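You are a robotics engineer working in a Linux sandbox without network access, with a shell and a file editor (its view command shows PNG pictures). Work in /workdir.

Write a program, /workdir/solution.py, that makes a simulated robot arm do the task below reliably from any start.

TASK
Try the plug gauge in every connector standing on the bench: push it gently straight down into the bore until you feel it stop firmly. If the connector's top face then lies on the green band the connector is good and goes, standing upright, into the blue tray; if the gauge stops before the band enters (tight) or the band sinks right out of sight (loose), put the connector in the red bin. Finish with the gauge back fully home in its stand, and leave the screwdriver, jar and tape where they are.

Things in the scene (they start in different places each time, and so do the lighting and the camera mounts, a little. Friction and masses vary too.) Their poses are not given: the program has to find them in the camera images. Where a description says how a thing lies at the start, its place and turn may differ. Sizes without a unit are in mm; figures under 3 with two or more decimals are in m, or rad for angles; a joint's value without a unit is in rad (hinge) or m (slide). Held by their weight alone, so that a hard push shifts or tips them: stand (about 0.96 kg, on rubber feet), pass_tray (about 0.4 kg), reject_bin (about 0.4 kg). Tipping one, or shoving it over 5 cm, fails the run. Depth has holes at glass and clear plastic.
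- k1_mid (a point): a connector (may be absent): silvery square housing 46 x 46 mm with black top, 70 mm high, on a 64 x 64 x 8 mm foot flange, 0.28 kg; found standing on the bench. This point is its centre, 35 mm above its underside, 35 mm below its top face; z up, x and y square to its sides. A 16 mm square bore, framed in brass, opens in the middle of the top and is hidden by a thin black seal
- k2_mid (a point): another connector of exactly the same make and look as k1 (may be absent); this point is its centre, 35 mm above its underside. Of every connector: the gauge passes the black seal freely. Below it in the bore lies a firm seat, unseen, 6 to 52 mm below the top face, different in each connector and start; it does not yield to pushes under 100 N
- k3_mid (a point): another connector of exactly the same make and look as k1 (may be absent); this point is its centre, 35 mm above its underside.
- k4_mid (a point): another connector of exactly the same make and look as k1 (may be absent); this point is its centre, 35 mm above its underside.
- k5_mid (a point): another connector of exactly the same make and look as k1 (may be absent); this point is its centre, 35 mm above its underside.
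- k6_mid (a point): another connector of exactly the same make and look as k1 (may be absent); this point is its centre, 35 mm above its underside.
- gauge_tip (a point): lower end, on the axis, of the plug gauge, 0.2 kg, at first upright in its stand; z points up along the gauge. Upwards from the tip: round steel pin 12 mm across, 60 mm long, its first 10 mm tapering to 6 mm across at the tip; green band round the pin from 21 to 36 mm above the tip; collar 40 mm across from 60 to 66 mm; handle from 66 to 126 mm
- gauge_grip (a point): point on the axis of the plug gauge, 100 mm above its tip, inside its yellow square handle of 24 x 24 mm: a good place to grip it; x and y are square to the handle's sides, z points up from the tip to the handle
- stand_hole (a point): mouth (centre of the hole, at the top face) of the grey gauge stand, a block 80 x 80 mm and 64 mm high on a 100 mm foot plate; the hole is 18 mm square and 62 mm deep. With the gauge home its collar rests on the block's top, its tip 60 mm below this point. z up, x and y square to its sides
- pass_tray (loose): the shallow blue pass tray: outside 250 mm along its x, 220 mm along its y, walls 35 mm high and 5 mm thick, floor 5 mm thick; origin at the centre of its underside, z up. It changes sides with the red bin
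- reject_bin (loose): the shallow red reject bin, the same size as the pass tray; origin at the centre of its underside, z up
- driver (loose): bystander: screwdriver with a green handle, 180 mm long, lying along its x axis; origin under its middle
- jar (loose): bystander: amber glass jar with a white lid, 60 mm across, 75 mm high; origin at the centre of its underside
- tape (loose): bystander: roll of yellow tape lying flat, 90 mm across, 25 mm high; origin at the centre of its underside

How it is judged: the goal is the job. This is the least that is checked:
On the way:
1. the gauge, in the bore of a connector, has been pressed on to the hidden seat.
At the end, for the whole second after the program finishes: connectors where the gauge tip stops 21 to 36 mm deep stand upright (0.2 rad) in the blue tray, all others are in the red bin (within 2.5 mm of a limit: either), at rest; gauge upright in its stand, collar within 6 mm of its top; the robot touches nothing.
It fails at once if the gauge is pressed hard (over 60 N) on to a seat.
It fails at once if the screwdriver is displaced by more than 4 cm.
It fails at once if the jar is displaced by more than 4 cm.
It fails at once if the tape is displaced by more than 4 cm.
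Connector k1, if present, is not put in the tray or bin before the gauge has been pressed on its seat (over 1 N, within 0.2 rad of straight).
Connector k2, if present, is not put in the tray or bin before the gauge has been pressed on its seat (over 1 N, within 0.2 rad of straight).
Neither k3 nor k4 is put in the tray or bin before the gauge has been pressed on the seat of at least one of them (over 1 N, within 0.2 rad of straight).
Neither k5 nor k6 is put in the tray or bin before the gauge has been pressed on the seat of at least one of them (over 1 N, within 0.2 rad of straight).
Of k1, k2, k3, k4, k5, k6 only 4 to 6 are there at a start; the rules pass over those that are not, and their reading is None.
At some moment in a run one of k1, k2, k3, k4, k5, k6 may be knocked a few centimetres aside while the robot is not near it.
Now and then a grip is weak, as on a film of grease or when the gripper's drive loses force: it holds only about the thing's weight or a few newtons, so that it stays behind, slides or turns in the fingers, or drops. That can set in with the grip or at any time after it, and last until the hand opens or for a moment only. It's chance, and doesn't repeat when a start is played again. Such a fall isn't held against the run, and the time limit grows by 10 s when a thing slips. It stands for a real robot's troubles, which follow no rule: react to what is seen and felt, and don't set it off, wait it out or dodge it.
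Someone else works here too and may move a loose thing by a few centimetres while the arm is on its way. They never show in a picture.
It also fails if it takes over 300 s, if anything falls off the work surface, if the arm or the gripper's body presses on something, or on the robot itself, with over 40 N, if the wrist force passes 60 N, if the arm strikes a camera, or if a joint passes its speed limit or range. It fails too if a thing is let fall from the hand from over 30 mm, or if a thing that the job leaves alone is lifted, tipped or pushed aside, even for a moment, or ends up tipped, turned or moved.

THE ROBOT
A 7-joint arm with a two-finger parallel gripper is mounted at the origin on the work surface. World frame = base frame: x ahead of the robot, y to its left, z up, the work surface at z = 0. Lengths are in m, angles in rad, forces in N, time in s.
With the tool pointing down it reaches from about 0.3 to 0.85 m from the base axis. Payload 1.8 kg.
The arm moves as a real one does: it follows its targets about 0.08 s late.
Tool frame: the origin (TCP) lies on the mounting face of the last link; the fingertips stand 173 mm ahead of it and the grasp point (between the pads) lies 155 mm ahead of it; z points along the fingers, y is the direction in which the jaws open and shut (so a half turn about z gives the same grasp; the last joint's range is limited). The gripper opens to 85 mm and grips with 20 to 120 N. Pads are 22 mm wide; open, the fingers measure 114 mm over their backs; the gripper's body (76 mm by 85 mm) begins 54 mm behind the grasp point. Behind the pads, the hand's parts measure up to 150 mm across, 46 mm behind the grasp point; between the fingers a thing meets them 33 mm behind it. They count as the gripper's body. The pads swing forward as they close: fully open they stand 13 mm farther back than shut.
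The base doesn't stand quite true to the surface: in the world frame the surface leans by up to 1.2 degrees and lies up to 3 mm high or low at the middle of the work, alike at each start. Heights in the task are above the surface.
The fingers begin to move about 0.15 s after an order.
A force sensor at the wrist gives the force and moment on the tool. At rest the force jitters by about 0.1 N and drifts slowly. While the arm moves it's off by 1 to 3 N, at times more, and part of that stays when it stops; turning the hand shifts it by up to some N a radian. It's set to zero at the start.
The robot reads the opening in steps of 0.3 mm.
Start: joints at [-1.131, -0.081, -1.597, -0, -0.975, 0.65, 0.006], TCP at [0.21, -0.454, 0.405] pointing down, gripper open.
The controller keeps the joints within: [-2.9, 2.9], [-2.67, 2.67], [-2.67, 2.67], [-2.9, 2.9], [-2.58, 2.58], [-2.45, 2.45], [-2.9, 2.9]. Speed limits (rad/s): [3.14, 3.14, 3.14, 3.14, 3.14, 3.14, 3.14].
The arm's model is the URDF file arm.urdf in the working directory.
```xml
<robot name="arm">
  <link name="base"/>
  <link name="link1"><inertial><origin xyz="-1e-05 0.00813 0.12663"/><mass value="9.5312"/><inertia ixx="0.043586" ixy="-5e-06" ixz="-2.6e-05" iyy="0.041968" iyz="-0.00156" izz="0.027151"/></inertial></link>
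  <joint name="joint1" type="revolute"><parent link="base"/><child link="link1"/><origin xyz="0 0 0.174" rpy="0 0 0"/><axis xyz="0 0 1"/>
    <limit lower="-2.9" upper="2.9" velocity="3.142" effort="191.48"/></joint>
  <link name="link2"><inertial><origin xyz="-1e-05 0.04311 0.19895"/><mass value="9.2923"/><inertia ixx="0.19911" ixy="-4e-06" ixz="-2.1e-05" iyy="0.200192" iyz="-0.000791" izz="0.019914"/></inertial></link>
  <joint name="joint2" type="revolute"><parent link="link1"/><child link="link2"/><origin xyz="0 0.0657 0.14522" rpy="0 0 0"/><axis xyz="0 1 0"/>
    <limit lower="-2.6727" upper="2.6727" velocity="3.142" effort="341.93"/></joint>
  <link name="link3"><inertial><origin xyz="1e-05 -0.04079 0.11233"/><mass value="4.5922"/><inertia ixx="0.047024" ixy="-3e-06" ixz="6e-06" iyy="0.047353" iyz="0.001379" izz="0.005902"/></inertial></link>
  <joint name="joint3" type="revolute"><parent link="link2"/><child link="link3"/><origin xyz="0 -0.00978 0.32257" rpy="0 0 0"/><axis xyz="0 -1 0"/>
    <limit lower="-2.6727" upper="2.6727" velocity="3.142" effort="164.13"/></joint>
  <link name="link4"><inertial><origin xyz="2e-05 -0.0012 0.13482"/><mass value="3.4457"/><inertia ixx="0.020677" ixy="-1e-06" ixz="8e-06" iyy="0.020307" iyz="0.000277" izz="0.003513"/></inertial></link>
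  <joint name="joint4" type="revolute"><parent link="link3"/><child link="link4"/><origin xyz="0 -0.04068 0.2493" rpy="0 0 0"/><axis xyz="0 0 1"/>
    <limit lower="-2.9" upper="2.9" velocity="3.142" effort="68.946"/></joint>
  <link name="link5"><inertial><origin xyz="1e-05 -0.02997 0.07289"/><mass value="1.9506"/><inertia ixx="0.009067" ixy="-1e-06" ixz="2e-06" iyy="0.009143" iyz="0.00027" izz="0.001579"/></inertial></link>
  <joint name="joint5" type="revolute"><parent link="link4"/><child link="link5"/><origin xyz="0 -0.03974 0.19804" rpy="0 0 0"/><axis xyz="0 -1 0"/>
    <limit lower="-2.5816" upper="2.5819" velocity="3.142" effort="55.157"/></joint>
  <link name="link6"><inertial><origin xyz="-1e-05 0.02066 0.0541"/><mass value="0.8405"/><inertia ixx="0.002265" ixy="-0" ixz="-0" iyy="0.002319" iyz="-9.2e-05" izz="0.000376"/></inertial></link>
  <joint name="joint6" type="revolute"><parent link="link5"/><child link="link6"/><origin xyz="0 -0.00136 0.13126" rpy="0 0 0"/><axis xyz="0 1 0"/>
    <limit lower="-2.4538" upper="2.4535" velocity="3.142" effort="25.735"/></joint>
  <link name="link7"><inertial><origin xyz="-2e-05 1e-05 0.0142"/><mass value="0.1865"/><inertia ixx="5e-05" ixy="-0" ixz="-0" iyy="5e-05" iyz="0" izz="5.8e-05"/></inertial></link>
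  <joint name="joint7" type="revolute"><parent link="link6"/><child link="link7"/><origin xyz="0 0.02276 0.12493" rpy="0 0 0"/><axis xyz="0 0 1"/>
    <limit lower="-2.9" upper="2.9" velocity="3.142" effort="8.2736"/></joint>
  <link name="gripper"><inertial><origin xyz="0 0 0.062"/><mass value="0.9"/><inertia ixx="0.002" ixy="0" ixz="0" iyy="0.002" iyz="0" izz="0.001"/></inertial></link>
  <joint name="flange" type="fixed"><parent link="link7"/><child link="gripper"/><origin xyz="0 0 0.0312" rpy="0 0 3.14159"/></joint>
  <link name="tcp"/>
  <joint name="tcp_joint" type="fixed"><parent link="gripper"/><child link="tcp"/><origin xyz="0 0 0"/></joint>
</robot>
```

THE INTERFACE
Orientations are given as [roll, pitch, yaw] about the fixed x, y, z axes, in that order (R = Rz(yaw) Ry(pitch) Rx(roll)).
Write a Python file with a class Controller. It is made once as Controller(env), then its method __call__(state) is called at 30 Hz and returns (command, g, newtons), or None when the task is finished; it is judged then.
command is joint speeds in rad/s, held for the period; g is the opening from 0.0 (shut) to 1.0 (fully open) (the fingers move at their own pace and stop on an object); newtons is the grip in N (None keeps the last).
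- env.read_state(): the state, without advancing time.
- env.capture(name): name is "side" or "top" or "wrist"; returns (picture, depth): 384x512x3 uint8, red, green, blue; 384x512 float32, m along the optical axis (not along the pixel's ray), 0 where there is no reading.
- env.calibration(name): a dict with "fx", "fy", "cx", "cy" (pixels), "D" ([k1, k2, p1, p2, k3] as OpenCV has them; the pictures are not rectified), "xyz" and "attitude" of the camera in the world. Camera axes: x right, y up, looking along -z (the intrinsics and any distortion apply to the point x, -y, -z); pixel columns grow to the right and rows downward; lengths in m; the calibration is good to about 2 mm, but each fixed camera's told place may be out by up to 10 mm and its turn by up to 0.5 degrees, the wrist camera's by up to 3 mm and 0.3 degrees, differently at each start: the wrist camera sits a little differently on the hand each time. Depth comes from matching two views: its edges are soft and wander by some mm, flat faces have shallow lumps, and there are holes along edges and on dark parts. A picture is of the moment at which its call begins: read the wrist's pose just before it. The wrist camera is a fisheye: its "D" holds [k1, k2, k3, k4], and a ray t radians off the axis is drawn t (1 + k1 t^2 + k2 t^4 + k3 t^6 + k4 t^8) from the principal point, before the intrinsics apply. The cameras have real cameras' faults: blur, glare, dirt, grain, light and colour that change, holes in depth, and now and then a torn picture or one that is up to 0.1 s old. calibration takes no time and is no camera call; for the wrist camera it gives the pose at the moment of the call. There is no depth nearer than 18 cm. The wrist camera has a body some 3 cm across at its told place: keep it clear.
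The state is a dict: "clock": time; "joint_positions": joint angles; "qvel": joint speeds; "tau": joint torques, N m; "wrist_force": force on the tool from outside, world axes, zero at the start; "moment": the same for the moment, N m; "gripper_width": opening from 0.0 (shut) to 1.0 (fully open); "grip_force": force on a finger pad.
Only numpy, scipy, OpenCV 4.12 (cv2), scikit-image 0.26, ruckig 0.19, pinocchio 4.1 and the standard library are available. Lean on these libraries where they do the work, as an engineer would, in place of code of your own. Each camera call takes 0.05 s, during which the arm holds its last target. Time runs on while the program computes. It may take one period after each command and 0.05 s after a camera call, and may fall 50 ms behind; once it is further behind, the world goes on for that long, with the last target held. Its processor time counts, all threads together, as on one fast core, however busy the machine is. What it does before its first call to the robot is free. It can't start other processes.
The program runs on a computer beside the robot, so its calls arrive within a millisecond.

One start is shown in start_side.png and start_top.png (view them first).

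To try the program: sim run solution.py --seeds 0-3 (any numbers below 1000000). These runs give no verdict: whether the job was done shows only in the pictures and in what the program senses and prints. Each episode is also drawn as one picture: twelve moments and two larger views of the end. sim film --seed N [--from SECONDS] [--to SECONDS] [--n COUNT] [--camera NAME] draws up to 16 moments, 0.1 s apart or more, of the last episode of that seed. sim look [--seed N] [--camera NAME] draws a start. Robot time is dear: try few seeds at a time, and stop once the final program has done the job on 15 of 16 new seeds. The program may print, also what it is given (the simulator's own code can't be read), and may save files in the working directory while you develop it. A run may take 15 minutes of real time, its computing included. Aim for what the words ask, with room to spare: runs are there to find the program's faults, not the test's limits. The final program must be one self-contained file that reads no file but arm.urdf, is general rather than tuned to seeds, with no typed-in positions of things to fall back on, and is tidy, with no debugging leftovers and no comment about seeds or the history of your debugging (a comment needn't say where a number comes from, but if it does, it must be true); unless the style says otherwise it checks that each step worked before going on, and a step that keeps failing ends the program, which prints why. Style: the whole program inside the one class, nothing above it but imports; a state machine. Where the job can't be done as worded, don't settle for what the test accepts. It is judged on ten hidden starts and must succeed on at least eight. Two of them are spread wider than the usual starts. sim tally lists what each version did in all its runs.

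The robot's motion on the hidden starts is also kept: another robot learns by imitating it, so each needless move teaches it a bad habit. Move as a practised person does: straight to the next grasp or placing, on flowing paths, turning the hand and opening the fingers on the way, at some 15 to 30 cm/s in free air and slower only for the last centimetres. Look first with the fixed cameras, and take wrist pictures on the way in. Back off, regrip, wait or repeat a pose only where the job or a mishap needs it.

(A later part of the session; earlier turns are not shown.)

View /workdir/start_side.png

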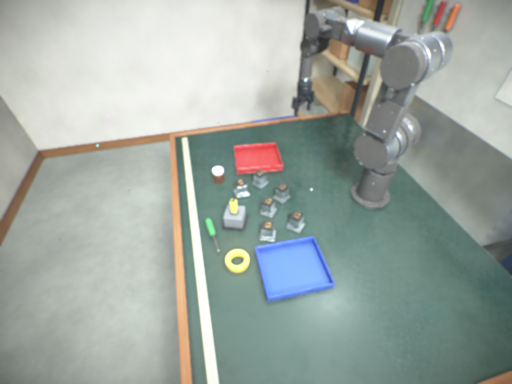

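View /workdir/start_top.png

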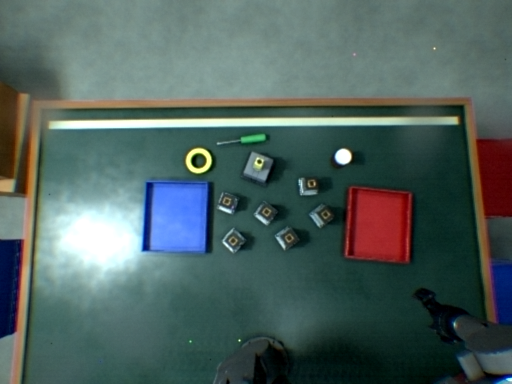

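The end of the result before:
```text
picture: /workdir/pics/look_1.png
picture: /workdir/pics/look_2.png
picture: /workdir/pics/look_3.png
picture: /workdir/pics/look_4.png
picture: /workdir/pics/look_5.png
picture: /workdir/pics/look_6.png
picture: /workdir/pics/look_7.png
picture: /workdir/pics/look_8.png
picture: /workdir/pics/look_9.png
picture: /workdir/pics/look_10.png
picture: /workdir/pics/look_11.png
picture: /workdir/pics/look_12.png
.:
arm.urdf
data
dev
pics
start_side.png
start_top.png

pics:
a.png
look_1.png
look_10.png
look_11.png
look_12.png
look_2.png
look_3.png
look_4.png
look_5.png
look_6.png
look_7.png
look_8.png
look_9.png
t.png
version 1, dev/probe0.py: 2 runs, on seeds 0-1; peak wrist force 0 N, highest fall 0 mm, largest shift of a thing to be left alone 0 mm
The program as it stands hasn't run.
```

```bash
cd /workdir; python -c "
import cv2,numpy as np
I=[cv2.imread(f'pics/look_{i}.png') for i in range(1,13)];print(I[0].shape)
I=[cv2.resize(i,(512,384))[80:320,40:480] for i in I]
cv2.imwrite('pics/a.png',cv2.resize(np.vstack([np.hstack(I[i:i+3]) for i in range(0,12,3)]),None,fx=1.4,fy=1.4))"
```

View /workdir/pics/a.png

```text
(384, 512, 3)
```

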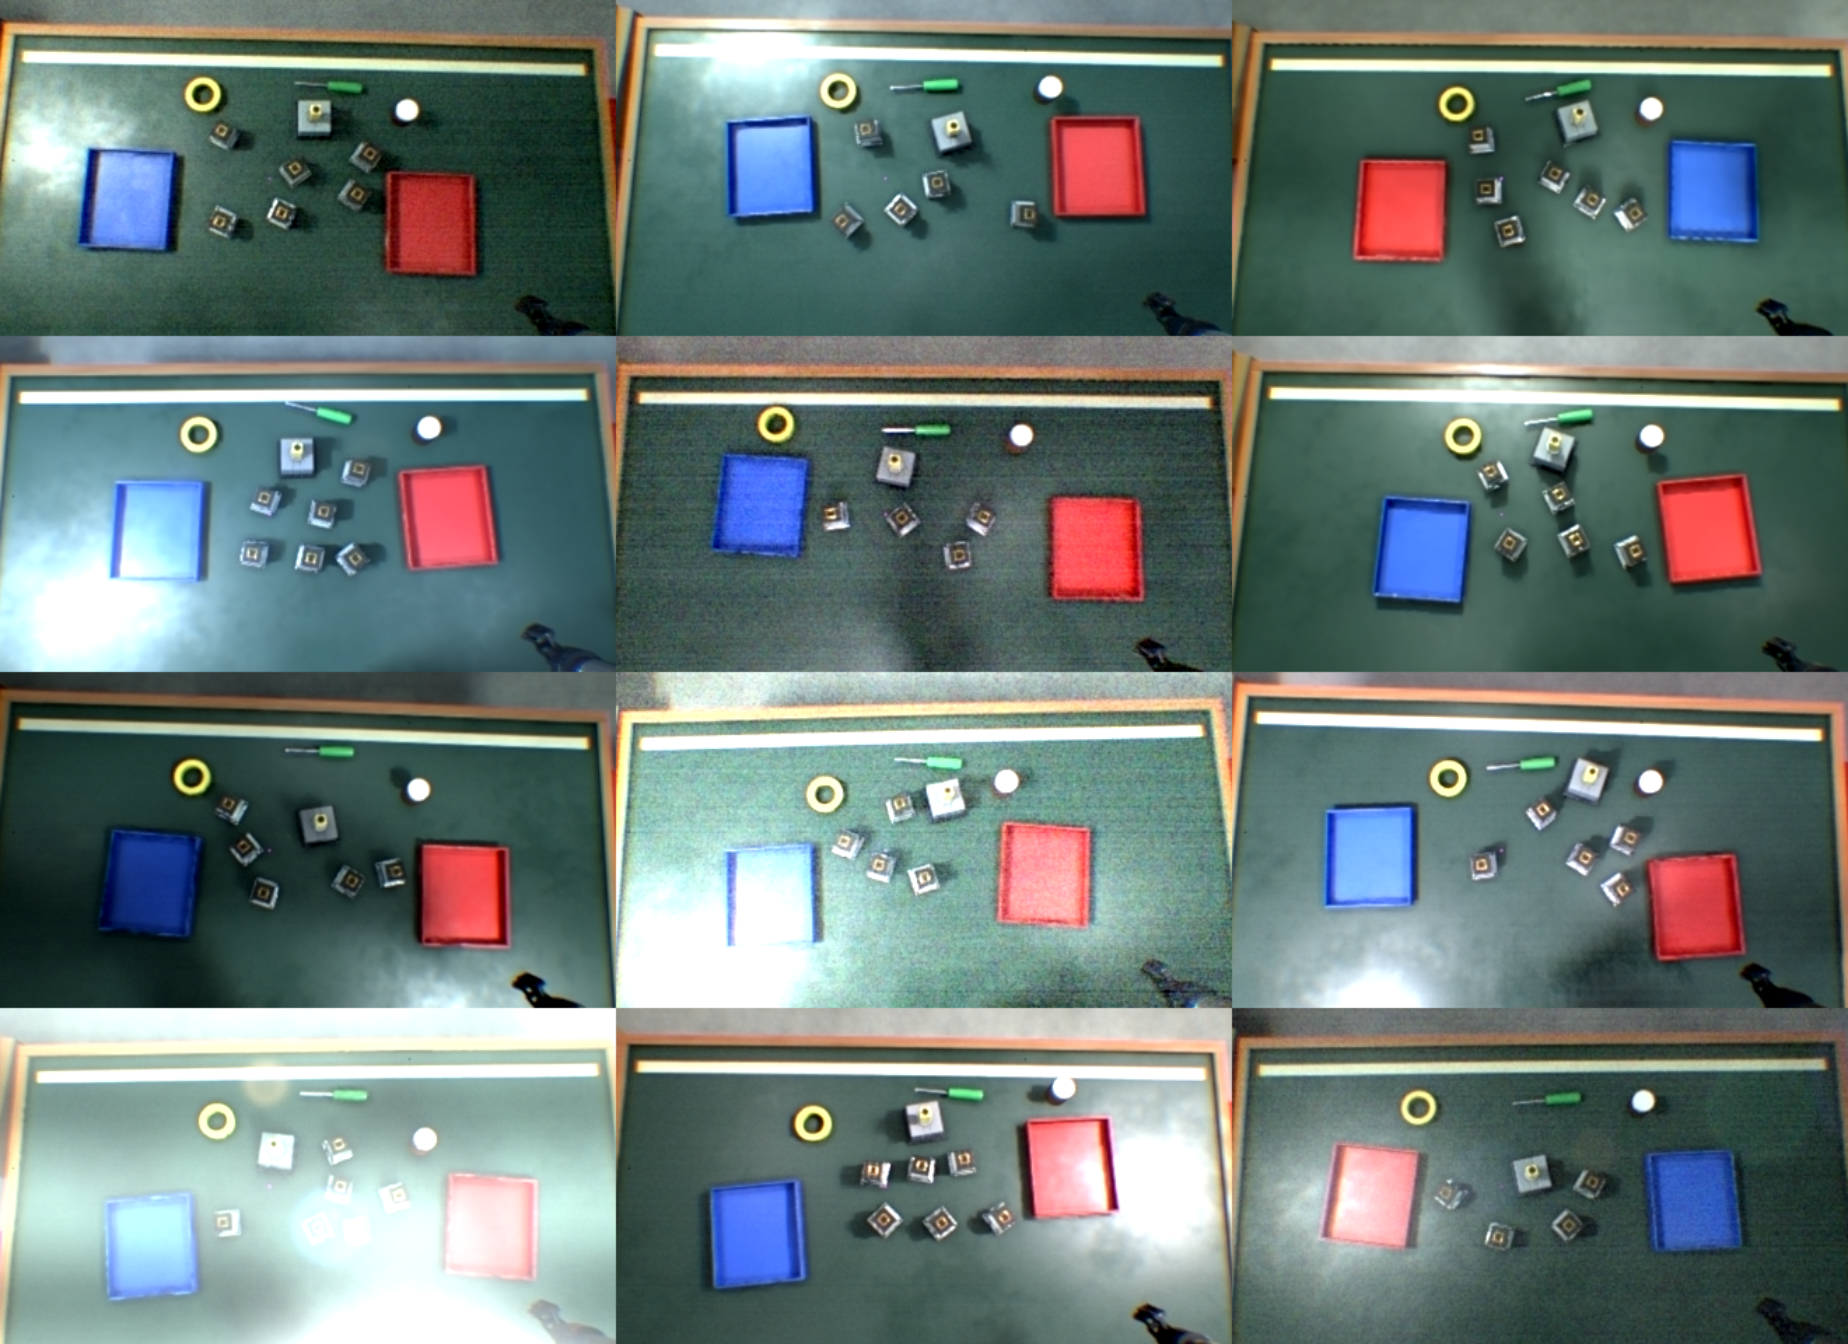

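```bash
cd /workdir; rm pics/look_*; cat > dev/probe1.py <<'E'
import numpy as np, pickle, time, os, cv2, pinocchio as pin
from scipy.spatial.transform import Rotation as Rot
from scipy import ndimage as ni
def cloud(c,dep):
    K=np.array([[c['fx'],0,c['cx']],[0,c['fy'],c['cy']],[0,0,1]])
    uv=np.stack(np.meshgrid(np.arange(512.),np.arange(384.)),-1).reshape(-1,1,2)
    xy=cv2.undistortPoints(uv,K,c['D']).reshape(384,512,2)
    r=np.dstack([xy[...,0],-xy[...,1],-np.ones((384,512))])
    return (r*dep[...,None])@Rot.from_euler('xyz',c['attitude']).as_matrix().T+c['xyz']
class Controller:
    def __init__(s, env):
        s.env=env; s.m=pin.buildModelFromUrdf('arm.urdf'); s.d=s.m.createData(); s.f=s.m.getFrameId('tcp')
        s.log=[];s.caps=[];s.g=s.run()
    def cap(s,n):
        st=s.env.read_state();c=s.env.calibration(n);im,d=s.env.capture(n);s.caps.append((n,st,c,im,d));return c,im,d
    def go(s,p,yaw,T,every=0):
        p0,y0=s.p.copy(),s.yaw;n=int(T*30)
        for i in range(1,n+1):
            u=i/n;u=u**3*(10-15*u+6*u*u);s.p=p0+(np.array(p)-p0)*u;s.yaw=y0+(yaw-y0)*u
            R=Rot.from_euler('xyz',[np.pi,0,s.yaw]).as_matrix();q=s.q.copy()
            for k in range(3):
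                pin.framesForwardKinematics(s.m,s.d,q);M=s.d.oMf[s.f]
                e=np.r_[s.p-M.translation,pin.log3(R@M.rotation.T)]
                J=pin.computeFrameJacobian(s.m,s.d,q,s.f,pin.LOCAL_WORLD_ALIGNED)
                q=q+np.linalg.pinv(J)@e
            v=(q-s.q)*30;s.q=q
            if every and i%every==0:s.cap('wrist')
            yield v
    def run(s):
        for n in ['side','top']*3:c,im,d=s.cap(n)
        P=cloud(c,d);ok=(d>0)&(P[...,0]>.3)&(P[...,0]<.85)&(abs(P[...,1])<.35)
        L,n=ni.label(ok&(P[...,2]>.055));B=[P[L==i] for i in range(1,n+1) if (L==i).sum()>60]
        B.sort(key=lambda b:-len(b));C=[b.mean(0) for b in B];print(np.round(C,3))
        s.q=s.st['joint_positions'].copy();pin.framesForwardKinematics(s.m,s.d,s.q);M=s.d.oMf[s.f]
        s.p=M.translation.copy();s.yaw=np.arctan2(M.rotation[1,0],M.rotation[0,0])
        yield from s.go([*C[0][:2],.38],0,3,15)
        for z in [.38,.33]:
            yield from s.go([*C[0][:2],z],0,.7);yield from s.go(s.p,0,.4);s.cap('wrist');s.cap('wrist')
        for y in [1.57,-1.57]:
            yield from s.go([*C[0][:2],.33],y,2.2);yield from s.go(s.p,y,.4);s.cap('wrist')
        C=sorted(C[1:],key=lambda c:c[0])
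        for c in C[:2]:
            yield from s.go([*c[:2],.36],0,1.5);yield from s.go(s.p,0,.4);s.cap('wrist');s.cap('wrist')
        yield from s.go([*c[:2],.29],0,1);yield from s.go(s.p,0,.4);s.cap('wrist')
    def __call__(s, st):
        s.st=st
        v=next(s.g,None)
        s.log.append((st,v,s.q.copy()))
        if v is None:
            k=len(os.listdir('/workdir/data'));pickle.dump((s.log,s.caps),open(f'/workdir/data/p1_{k}.pkl','wb'));return None
        return v,1.0,40
E
time sim run dev/probe1.py --seeds 0; sim run dev/probe1.py --seeds 11;  ls data pics
```

```text
seed 0: ran (18.05 s)
  peaks (forces smoothed over 0.04 s; joint_speed as a share of its limit): {'wrist_N': 5.67, 'joint_speed': 0.85}
  printed:
    [[ 0.665 -0.009  0.079]
     [ 0.632  0.186  0.072]
     [ 0.539  0.243  0.07 ]
     [ 0.63  -0.131  0.072]
     [ 0.452  0.004  0.07 ]
     [ 0.538 -0.215  0.07 ]
     [ 0.514  0.114  0.07 ]
     [ 0.717 -0.252  0.081]]
seed 0 drawn, picture: /workdir/pics/film_3_0.png
1 run
seed 11: ran (18.05 s)
  peaks (forces smoothed over 0.04 s; joint_speed as a share of its limit): {'wrist_N': 6.41, 'joint_speed': 0.85}
  printed:
    [[ 0.619  0.102  0.072]
     [ 0.647 -0.273  0.074]
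     [ 0.503 -0.206  0.065]
     [ 0.419 -0.103  0.064]
     [ 0.527 -0.058  0.065]
     [ 0.632 -0.056  0.067]
     [ 0.439  0.231  0.062]
     [ 0.427 -0.     0.063]]
seed 11 drawn, picture: /workdir/pics/film_4_11.png
1 run
data:
p0_0.pkl
p0_1.pkl
p1_2.pkl
p1_3.pkl

pics:
a.png
film_3_0.png
film_4_11.png
t.png

real	0m18.324s
user	0m0.023s
sys	0m0.004s
```

```bash
cd /workdir; cat > dev/util.py <<'E'
import pickle,numpy as np,cv2,pinocchio as pin
from scipy.spatial.transform import Rotation as Rot
np.set_printoptions(precision=4,suppress=True,linewidth=200)
m=pin.buildModelFromUrdf('/workdir/arm.urdf');da=m.createData();f=m.getFrameId('tcp')
def fk(q): pin.framesForwardKinematics(m,da,q);return da.oMf[f].homogeneous.copy()
def campose(c):
    C=np.eye(4);C[:3,:3]=Rot.from_euler('xyz',c['attitude']).as_matrix();C[:3,3]=c['xyz'];return C
def cloud(c,dep):
    K=np.array([[c['fx'],0,c['cx']],[0,c['fy'],c['cy']],[0,0,1]])
    uv=np.stack(np.meshgrid(np.arange(512.),np.arange(384.)),-1).reshape(-1,1,2)
    xy=(cv2.fisheye.undistortPoints(uv,K,np.array(c['D'])) if len(c['D'])==4 else cv2.undistortPoints(uv,K,c['D'])).reshape(384,512,2)
    r=np.dstack([xy[...,0],-xy[...,1],-np.ones((384,512))])
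    return (r*dep[...,None])@Rot.from_euler('xyz',c['attitude']).as_matrix().T+c['xyz']
def hcol(c,dep):
    P=cloud(c,dep)
    h=cv2.applyColorMap(np.clip((P[...,2]+.02)/.16*255,0,255).astype(np.uint8),cv2.COLORMAP_TURBO);h[dep==0]=0;return h
def grid(I,n):
    I=list(I)
    while len(I)%n: I.append(I[0]*0)
    return np.vstack([np.hstack(I[i:i+n]) for i in range(0,len(I),n)])
E
cat > dev/a1.py <<'E'
from util import *
log,caps=pickle.load(open('data/p1_2.pkl','rb'))
for i in range(38,54):
    st,v,q=log[i];print(round(st['clock'],3),st['joint_positions'][0].round(4),q[0].round(4),st['qvel'][0].round(3),v[0].round(3),st['wrist_force'])
for n,st,c,im,d in caps[6:]:
    T=fk(st['joint_positions']);qc=min(log,key=lambda l:abs(l[0]['clock']-st['clock']))[2]
    print(round(st['clock'],2),T[:3,3],(T-fk(qc))[:3,3]*1e3,(np.linalg.inv(T)@campose(c))[:3,3]*1e3,st['wrist_force'])
for k,nm in [(2,'a'),(3,'t')]:
    log,caps=pickle.load(open(f'data/p1_{k}.pkl','rb'))
    I=[]
    for i in [9,12,14,16,18,22]:
        n,st,c,im,d=caps[i];I+=[im[...,::-1],hcol(c,d)]
    cv2.imwrite(f'pics/{nm}.png',grid(I,4))
E
python dev/a1.py
```

View /workdir/pics/a.png

View /workdir/pics/t.png

```text
1.667 -0.721 -0.6368 0.786 0.792 [-0.9873 -0.1625 -0.1675]
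1.7 -0.695 -0.6104 0.775 0.794 [-2.3493  0.3828  0.4778]
1.733 -0.6691 -0.5839 0.783 0.795 [-1.1851 -0.0843  0.6669]
1.767 -0.6427 -0.5575 0.799 0.792 [-3.2708  1.5774 -0.7903]
1.8 -0.616 -0.5313 0.798 0.787 [-3.3491  0.7251 -1.1042]
1.833 -0.5895 -0.5053 0.791 0.779 [-2.9122  0.3327 -0.8307]
1.867 -0.5632 -0.4797 0.79 0.768 [-2.2229 -0.4022 -0.3393]
1.95 -0.5067 -0.4545 0.383 0.756 [ 3.8401  4.7456 -0.6087]
1.983 -0.4969 -0.4298 0.277 0.741 [-4.4405 -1.3243 -0.883 ]
2.017 -0.484 -0.4056 0.548 0.725 [-8.3779 -5.1323  0.1137]
2.05 -0.4609 -0.3821 0.786 0.706 [-3.3165 -2.6587  0.2475]
2.083 -0.4344 -0.3592 0.774 0.687 [-2.3613  1.59   -0.094 ]
2.117 -0.4104 -0.337 0.674 0.666 [-3.5424  0.3851  0.8572]
2.15 -0.3882 -0.3156 0.67 0.644 [-4.494  -0.9472 -0.4658]
2.183 -0.3652 -0.2949 0.705 0.621 [-4.66   -0.8117 -0.3532]
2.217 -0.3418 -0.275 0.688 0.597 [-4.451  -0.7797 -0.0636]
0.77 [ 0.2185 -0.4464  0.4048] [-8.0476 -8.7476  4.0507] [76.5677 -6.4149 30.6305] [-1.3299 -0.2309  0.4478]
1.32 [ 0.2832 -0.3831  0.4018] [-22.6807 -22.8452   4.7437] [76.5799 -6.4071 30.6356] [-2.2891 -0.0399 -0.7401]
1.87 [ 0.4043 -0.26    0.394 ] [-33.5811 -28.7382   3.1854] [76.5895 -6.4149 30.5815] [-2.2229 -0.4022 -0.3393]
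2.42 [ 0.5415 -0.1269  0.3873] [-28.4273 -24.5033   2.8126] [76.5717 -6.4001 30.6465] [-3.8159 -0.4699 -0.2535]
2.97 [ 0.6356 -0.0361  0.3822] [-13.6539 -11.1771   1.4117] [76.5729 -6.4365 30.6415] [-4.6208 -1.1276  0.4178]
3.52 [ 0.665  -0.0099  0.3838] [-0.331  -0.7929  3.7531] [76.5841 -6.4115 30.6165] [-5.5192 -1.6938 -0.2879]
4.7 [ 0.6656 -0.0093  0.3841] [ 0.2009 -0.1471  4.1189] [76.5837 -6.379  30.6051] [-5.5622 -1.7967 -0.3122]
4.75 [ 0.6656 -0.0093  0.3841] [ 0.1981 -0.1956  4.1444] [76.59   -6.4312 30.6191] [-5.4014 -2.2194 -0.0835]
5.9 [ 0.666  -0.0092  0.3338] [ 0.6021 -0.0555  3.8023] [76.6016 -6.4061 30.6211] [-5.3854 -2.2721 -0.0317]
5.95 [ 0.6659 -0.0092  0.3335] [ 0.5086 -0.0688  3.5272] [76.6031 -6.4196 30.601 ] [-5.2783 -2.1962 -0.5348]
8.6 [ 0.666  -0.0092  0.3338] [ 0.613  -0.0804  3.8218] [76.6001 -6.3925 30.6217] [-4.1615 -9.4988  0.1093]
11.25 [ 0.666  -0.0092  0.3338] [ 0.6682 -0.0778  3.8032] [76.5799 -6.4137 30.5982] [ 2.1514 -0.7441 -0.1324]
13.2 [0.4526 0.004  0.3637] [ 0.2015 -0.3456  3.6759] [76.5884 -6.4019 30.609 ] [-5.2851 -1.9574  0.132 ]
13.25 [0.4527 0.0041 0.3634] [ 0.2164 -0.3149  3.3526] [76.5747 -6.4102 30.6212] [-5.4236 -2.1177 -0.1096]
15.2 [0.514  0.1134 0.3633] [ 0.2836 -0.4541  3.2784] [76.5936 -6.4108 30.5994] [-5.6744 -2.3647 -0.1001]
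15.25 [0.514  0.1134 0.3633] [ 0.3084 -0.4541  3.3011] [76.5867 -6.4266 30.5844] [-5.4135 -2.014   0.1084]
16.7 [0.5146 0.1138 0.2933] [ 0.9176 -0.063   3.3245] [76.5912 -6.3947 30.6091] [-5.5141 -1.9047 -0.3774]
```

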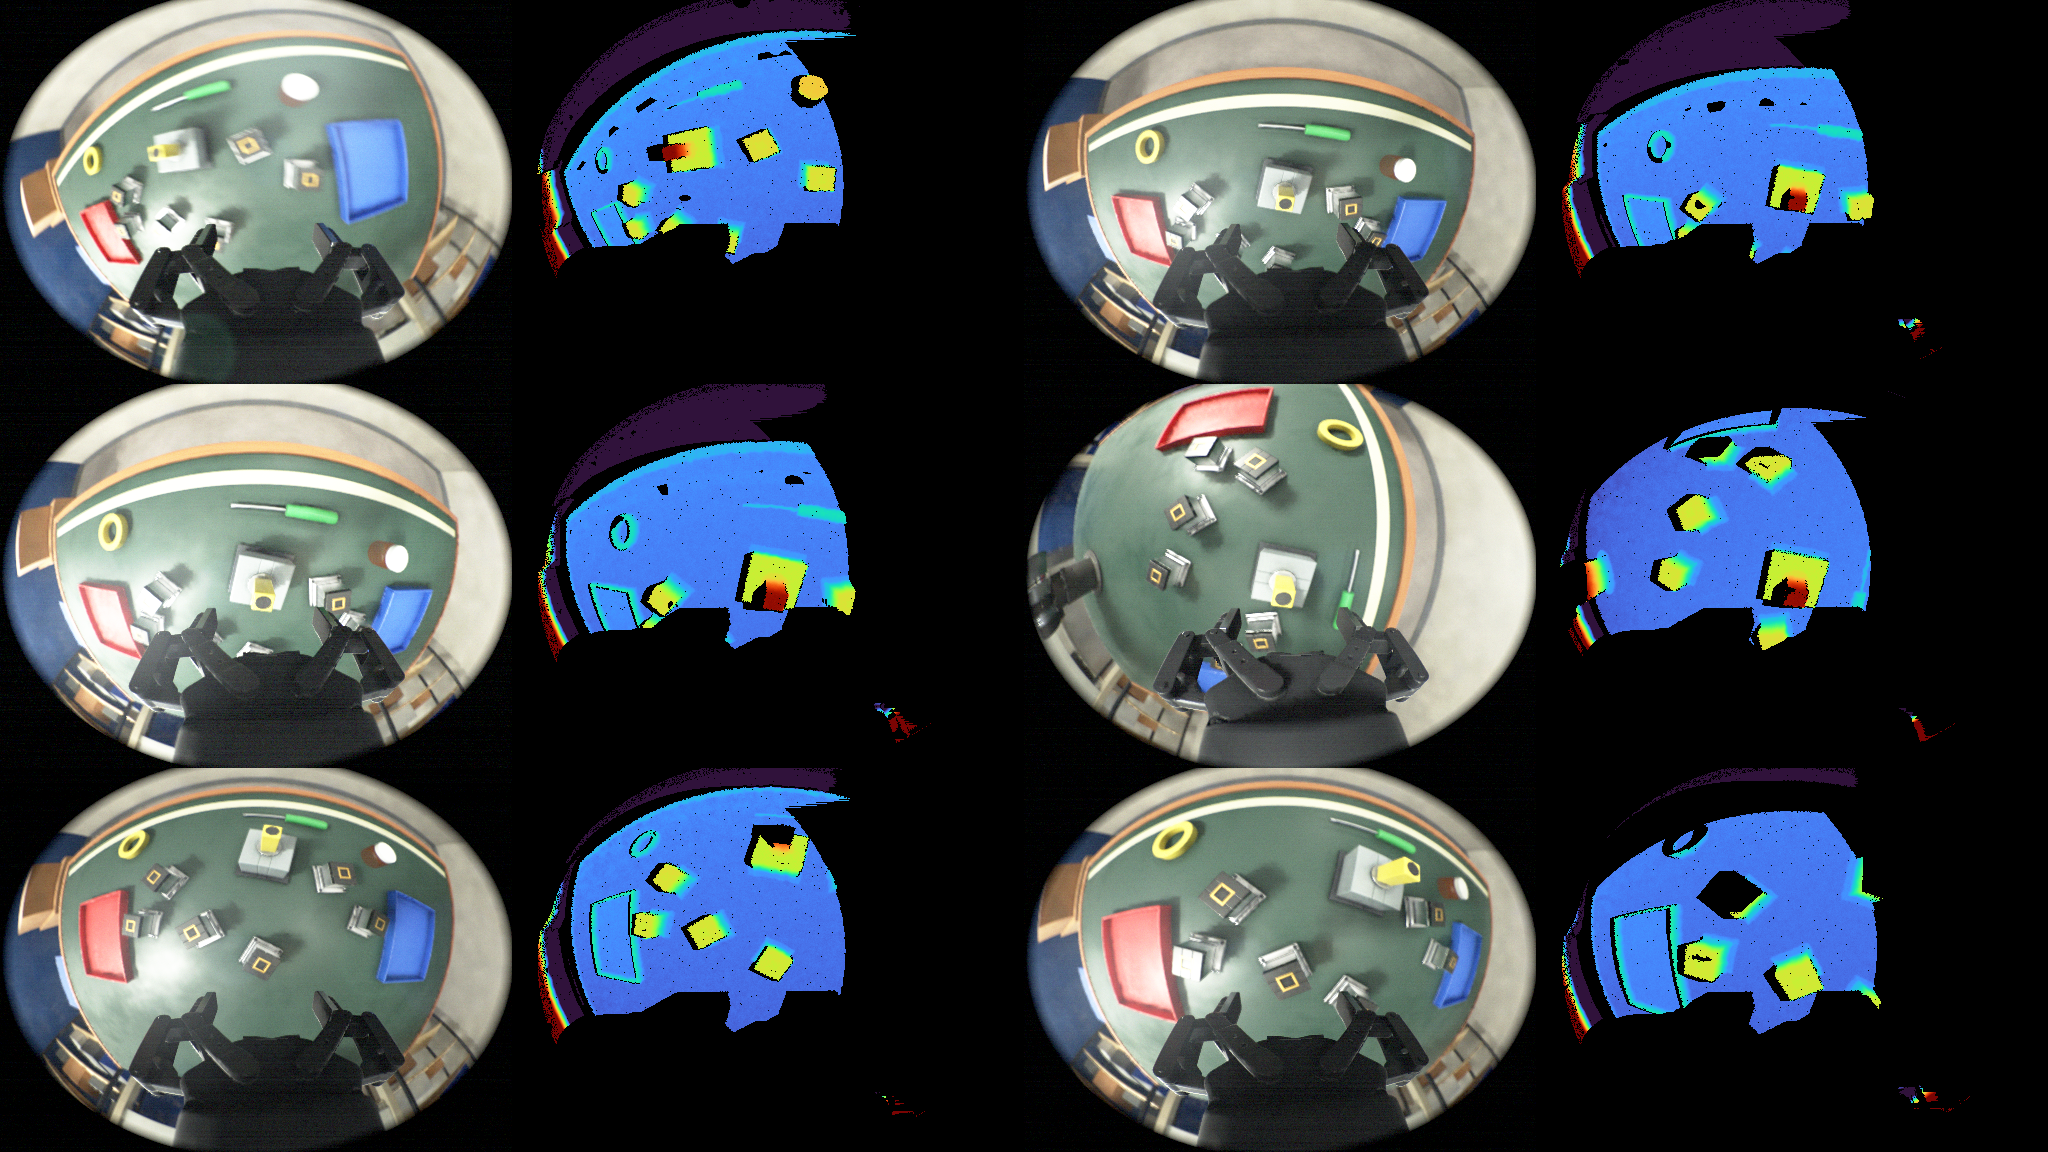

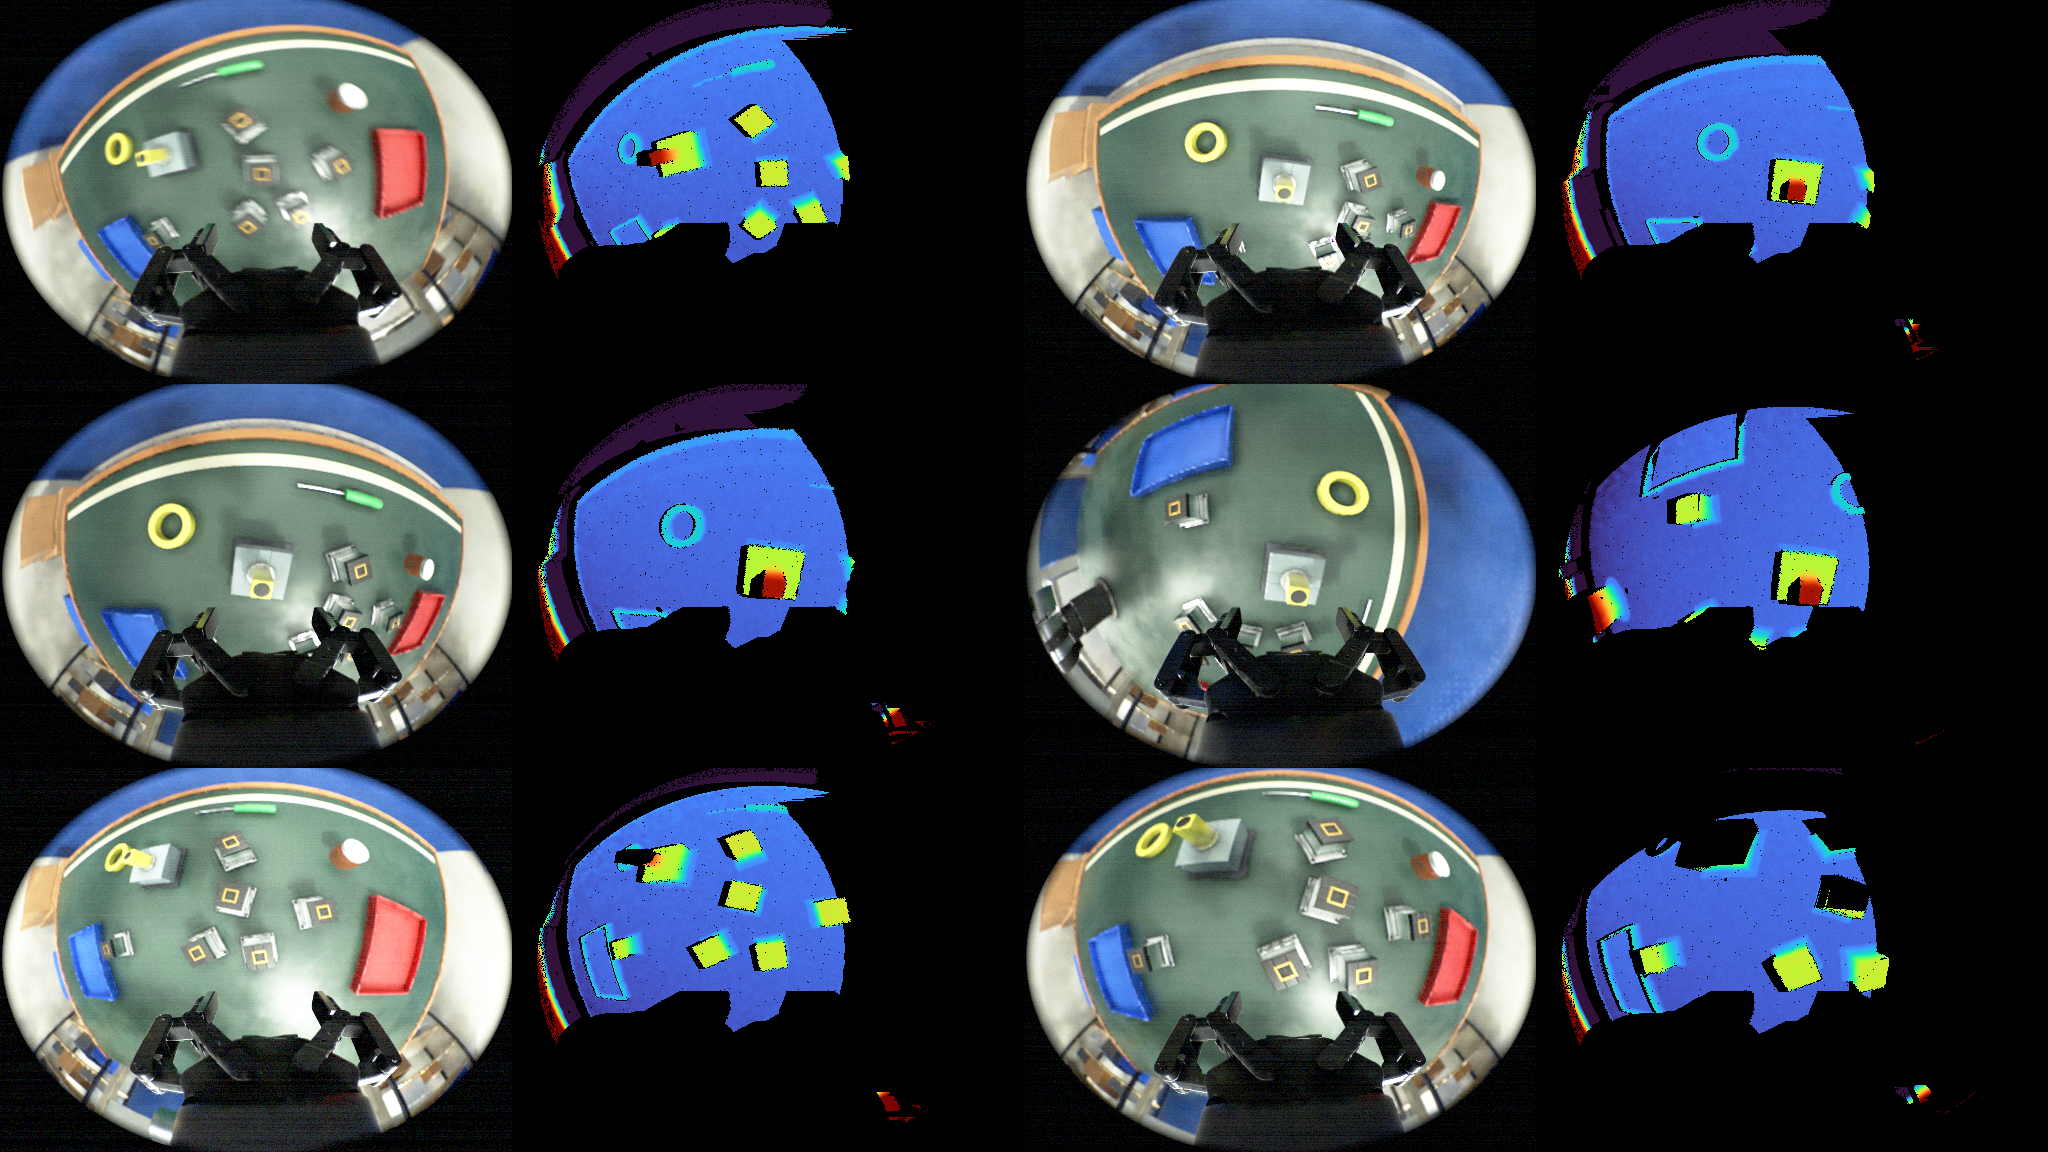

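```bash
cd /workdir; cat >> dev/util.py <<'E'
def proj(c,P):
    C=campose(c);p=(P-C[:3,3])@C[:3,:3];x,y,z=p[...,0],-p[...,1],-p[...,2]
    r=np.hypot(x,y)+1e-12;t=np.arctan2(r,z);D=c['D'];t2=t*t
    s=t*(1+t2*(D[0]+t2*(D[1]+t2*(D[2]+t2*D[3]))))/r
    return np.stack([c['fx']*x*s+c['cx'],c['fy']*y*s+c['cy']],-1).astype(np.float32)
def ortho(c,im,p,half=.05,res=.0004):
    g=np.arange(-half,half,res);X,Y=np.meshgrid(g,g,indexing='ij')
    uv=proj(c,np.dstack([p[0]-X,p[1]-Y,X*0+p[2]]));return cv2.remap(im,uv,None,cv2.INTER_CUBIC)
def plane(P,ok):
    p=P[ok&(abs(P[...,2])<.03)];A=np.c_[p[:,:2]-[.55,0],np.ones(len(p))];w=np.ones(len(p),bool)
    for t in [.01,.005,.003,.002,.002]:
        k=np.linalg.lstsq(A[w],p[w,2],rcond=None)[0];r=p[:,2]-A@k;w=abs(r)<t
    return k,r[w].std()
E
cat > dev/a2.py <<'E'
from util import *
I=[]
for k,S,Cn in [(2,[.665,-.009],[.514,.114]),(3,[.619,.102],[.427,0])]:
    log,caps=pickle.load(open(f'data/p1_{k}.pkl','rb'))
    for n,st,c,im,d in caps:
        P=cloud(c,d);ok=(d>0)&(P[...,0]>.25)&(P[...,0]<.8)&(abs(P[...,1])<.6)
        if n=='wrist': ok&=np.linalg.norm(P[...,:2]-c['xyz'][:2],axis=-1)<.25
        if ok.sum()<500: continue
        kk,sd=plane(P,ok);h=P[...,2]-((P[...,:2]-[.55,0])@kk[:2]+kk[2])
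        r=np.linalg.norm(P[...,:2]-S,axis=-1);a=ok&(r<.038)&(r>.025)&(abs(h-.064)<.006)
        r=np.linalg.norm(P[...,:2]-Cn,axis=-1);b=ok&(r<.018)&(abs(h-.07)<.006)
        print(n,round(st['clock'],1),kk*1e3,round(sd*1e3,2),np.median(P[a,2])*1e3 if a.any() else '',np.median(h[a])*1e3 if a.any() else '',np.median(P[b,2])*1e3 if b.any() else '',np.median(h[b])*1e3 if b.any() else '')
    for i in [10,12,14,16,17]:
        n,st,c,im,d=caps[i];I.append(ortho(c,im,[*S,.132],.06)[...,::-1])
    for i in [9,16,18,20,22]:
        n,st,c,im,d=caps[i];I.append(ortho(c,im,[*Cn,.07],.06)[...,::-1])
cv2.imwrite('pics/a.png',grid(I,5))
E
python dev/a2.py
```

View /workdir/pics/a.png

```text
side 0.0 [ 2.8735 -5.4395 -2.9032] 1.13 61.888970892707285 64.50988628859716 63.308333806937455 66.90757241230837
top 0.1 [12.3304 -6.8936  7.6414] 1.14 70.90296966615584 61.840595571763274 74.94652421116288 68.68342110667692
side 0.1 [ 3.4698 -5.7331 -2.8988] 1.11 60.8148299886041 63.40507958771656 65.71570194707499 69.37174203525187
top 0.1 [12.4348 -6.6309  7.7222] 1.13 72.01146387481062 62.963124701124514 74.07292931329046 67.57166841130059
side 0.2 [ 3.5042 -5.62   -3.0324] 1.12 61.70729241329531 64.41139728362886 64.82261234354725 68.64610771481826
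top 0.2 [13.4671 -6.9619  7.6172] 1.14 71.34670198902259 62.281061196247535 74.72390157731823 68.45549710790401
wrist 0.8 [40.6855  0.0459 14.8698] 1.06    
wrist 1.3 [42.8801 -0.9839 13.8387] 1.07    
wrist 1.9 [ 21.5762 -17.5412   3.53  ] 1.11    
wrist 2.4 [15.8492  1.052   4.4887] 0.87 70.5134356072713 64.30214296371754  
wrist 3.0 [13.24    1.4239  3.5665] 0.86 69.60072443264221 64.41576550918312  
wrist 3.5 [13.2139  1.402   3.2275] 0.86 69.34576320970562 64.49026044259234  
wrist 4.7 [12.8848  1.2063  3.3149] 0.85 69.43962589139852 64.5219530887604  
wrist 4.8 [12.7773  0.9783  3.3374] 0.86 69.35409241785861 64.4256673256023  
wrist 5.9 [13.0844  1.325   3.2601] 0.79 69.39464455074473 64.4394262428544  
wrist 6.0 [12.8393  1.3243  3.3062] 0.79 69.29154029602377 64.38762745367433  
wrist 8.6 [ 8.1893 -4.8073  3.7496] 0.82 69.25364938639392 64.56249801752293 72.67845094780745 69.74971470977623
wrist 11.2 [18.9147 -3.6936  2.4733] 0.81 69.22564429142122 64.50136643848673  
wrist 13.2 [12.7648  1.5486  3.0615] 0.84 68.93789989247101 64.55906451112203 72.36124025709051 69.56669071194207
wrist 13.2 [12.8942  1.8041  3.0581] 0.85 68.8697625536808 64.52610839507535 72.2456819324846 69.43098664041752
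wrist 15.2 [12.0839  1.4935  1.9407] 0.85 67.75660255317206 64.5325030864347 71.38423755313516 69.67043770499713
wrist 15.2 [12.0674  1.3825  1.9256] 0.85 67.78303748610232 64.60070041172342 71.45303423899414 69.8276562922588
wrist 16.7 [11.9713  1.2583  1.9036] 0.78   71.39621548702821 69.77782202855192
side 0.0 [ 7.3821 -6.1277  2.1146] 1.12 65.30252228019285 63.39397471324733 72.75119368461402 71.46504605569561
top 0.1 [  3.2766 -10.318   -2.4886] 1.14 60.60891784100164 64.08954523998126 65.2544692939786 68.20670714741445
side 0.1 [ 7.4385 -7.0341  2.3334] 1.13 65.25958633737694 63.339321881895536 72.69833474535464 71.18993705046277
top 0.1 [  4.0168 -10.5887  -2.3391] 1.13 59.862909095020015 63.17958773639959 64.0654610140583 66.86079478053146
side 0.2 [ 7.5672 -6.4028  2.229 ] 1.13 65.25438586043597 63.21870670983363 72.41840357899353 70.98455292467371
top 0.2 [  4.3144 -10.68    -2.4286] 1.14 60.660618032841505 64.03160318466658 65.33810461472322 68.28455503464335
wrist 0.8 [43.9675 -1.7509 12.5819] 1.08    
wrist 1.3 [ 32.3983 -20.2034   2.0847] 1.09    
wrist 1.9 [13.7565 -9.1845  0.4867] 0.89   69.71939709416786 70.7345347454317
wrist 2.4 [12.5963 -6.6482  0.4973] 0.87 65.12736834097844 64.37678446353598 68.79336276313086 69.87749024013625
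wrist 3.0 [12.4309 -6.9564  0.226 ] 0.86 65.19260946601085 64.68240571391513  
wrist 3.5 [12.5579 -7.083   0.1677] 0.86 65.27194646766874 64.82340957037651  
wrist 4.7 [12.3361 -6.836   0.1773] 0.87 65.1671388838986 64.66103995988098  
wrist 4.8 [12.5125 -7.3582  0.2054] 0.87 65.24583114461296 64.75953675498607  
wrist 5.9 [11.7494 -7.0736  0.1183] 0.8 65.16157613378623 64.74042657344273  
wrist 6.0 [12.3677 -7.007   0.3232] 0.81 65.38931318763451 64.73611761822356  
wrist 8.6 [15.579  -4.5398 -0.1845] 0.83 65.12552202507192 64.74231827455954 68.0021528270921 70.1969832607343
wrist 11.2 [ 9.8991 -3.8193  0.2087] 0.82 64.98461709619838 64.4079480568514  
wrist 13.2 [14.5151 -7.284   0.7216] 0.85 65.71243214549732 64.60395948058917 68.74908771902719 69.84212166094231
wrist 13.2 [14.5135 -7.4702  0.7258] 0.85 65.58266982188654 64.50935874931439 68.79888660073108 69.86676563770287
wrist 15.2 [13.2559 -7.0607  0.3948] 0.85 64.9881768803558 64.47259580620447 68.70331250830822 69.96127877290274
wrist 15.2 [13.4158 -7.0058  0.4088] 0.84 64.98362987494288 64.33778703764912 68.62366916153267 69.87128437765463
wrist 16.7 [13.1832 -7.3458  0.5646] 0.78   68.75601769330453 69.84945796881223
```

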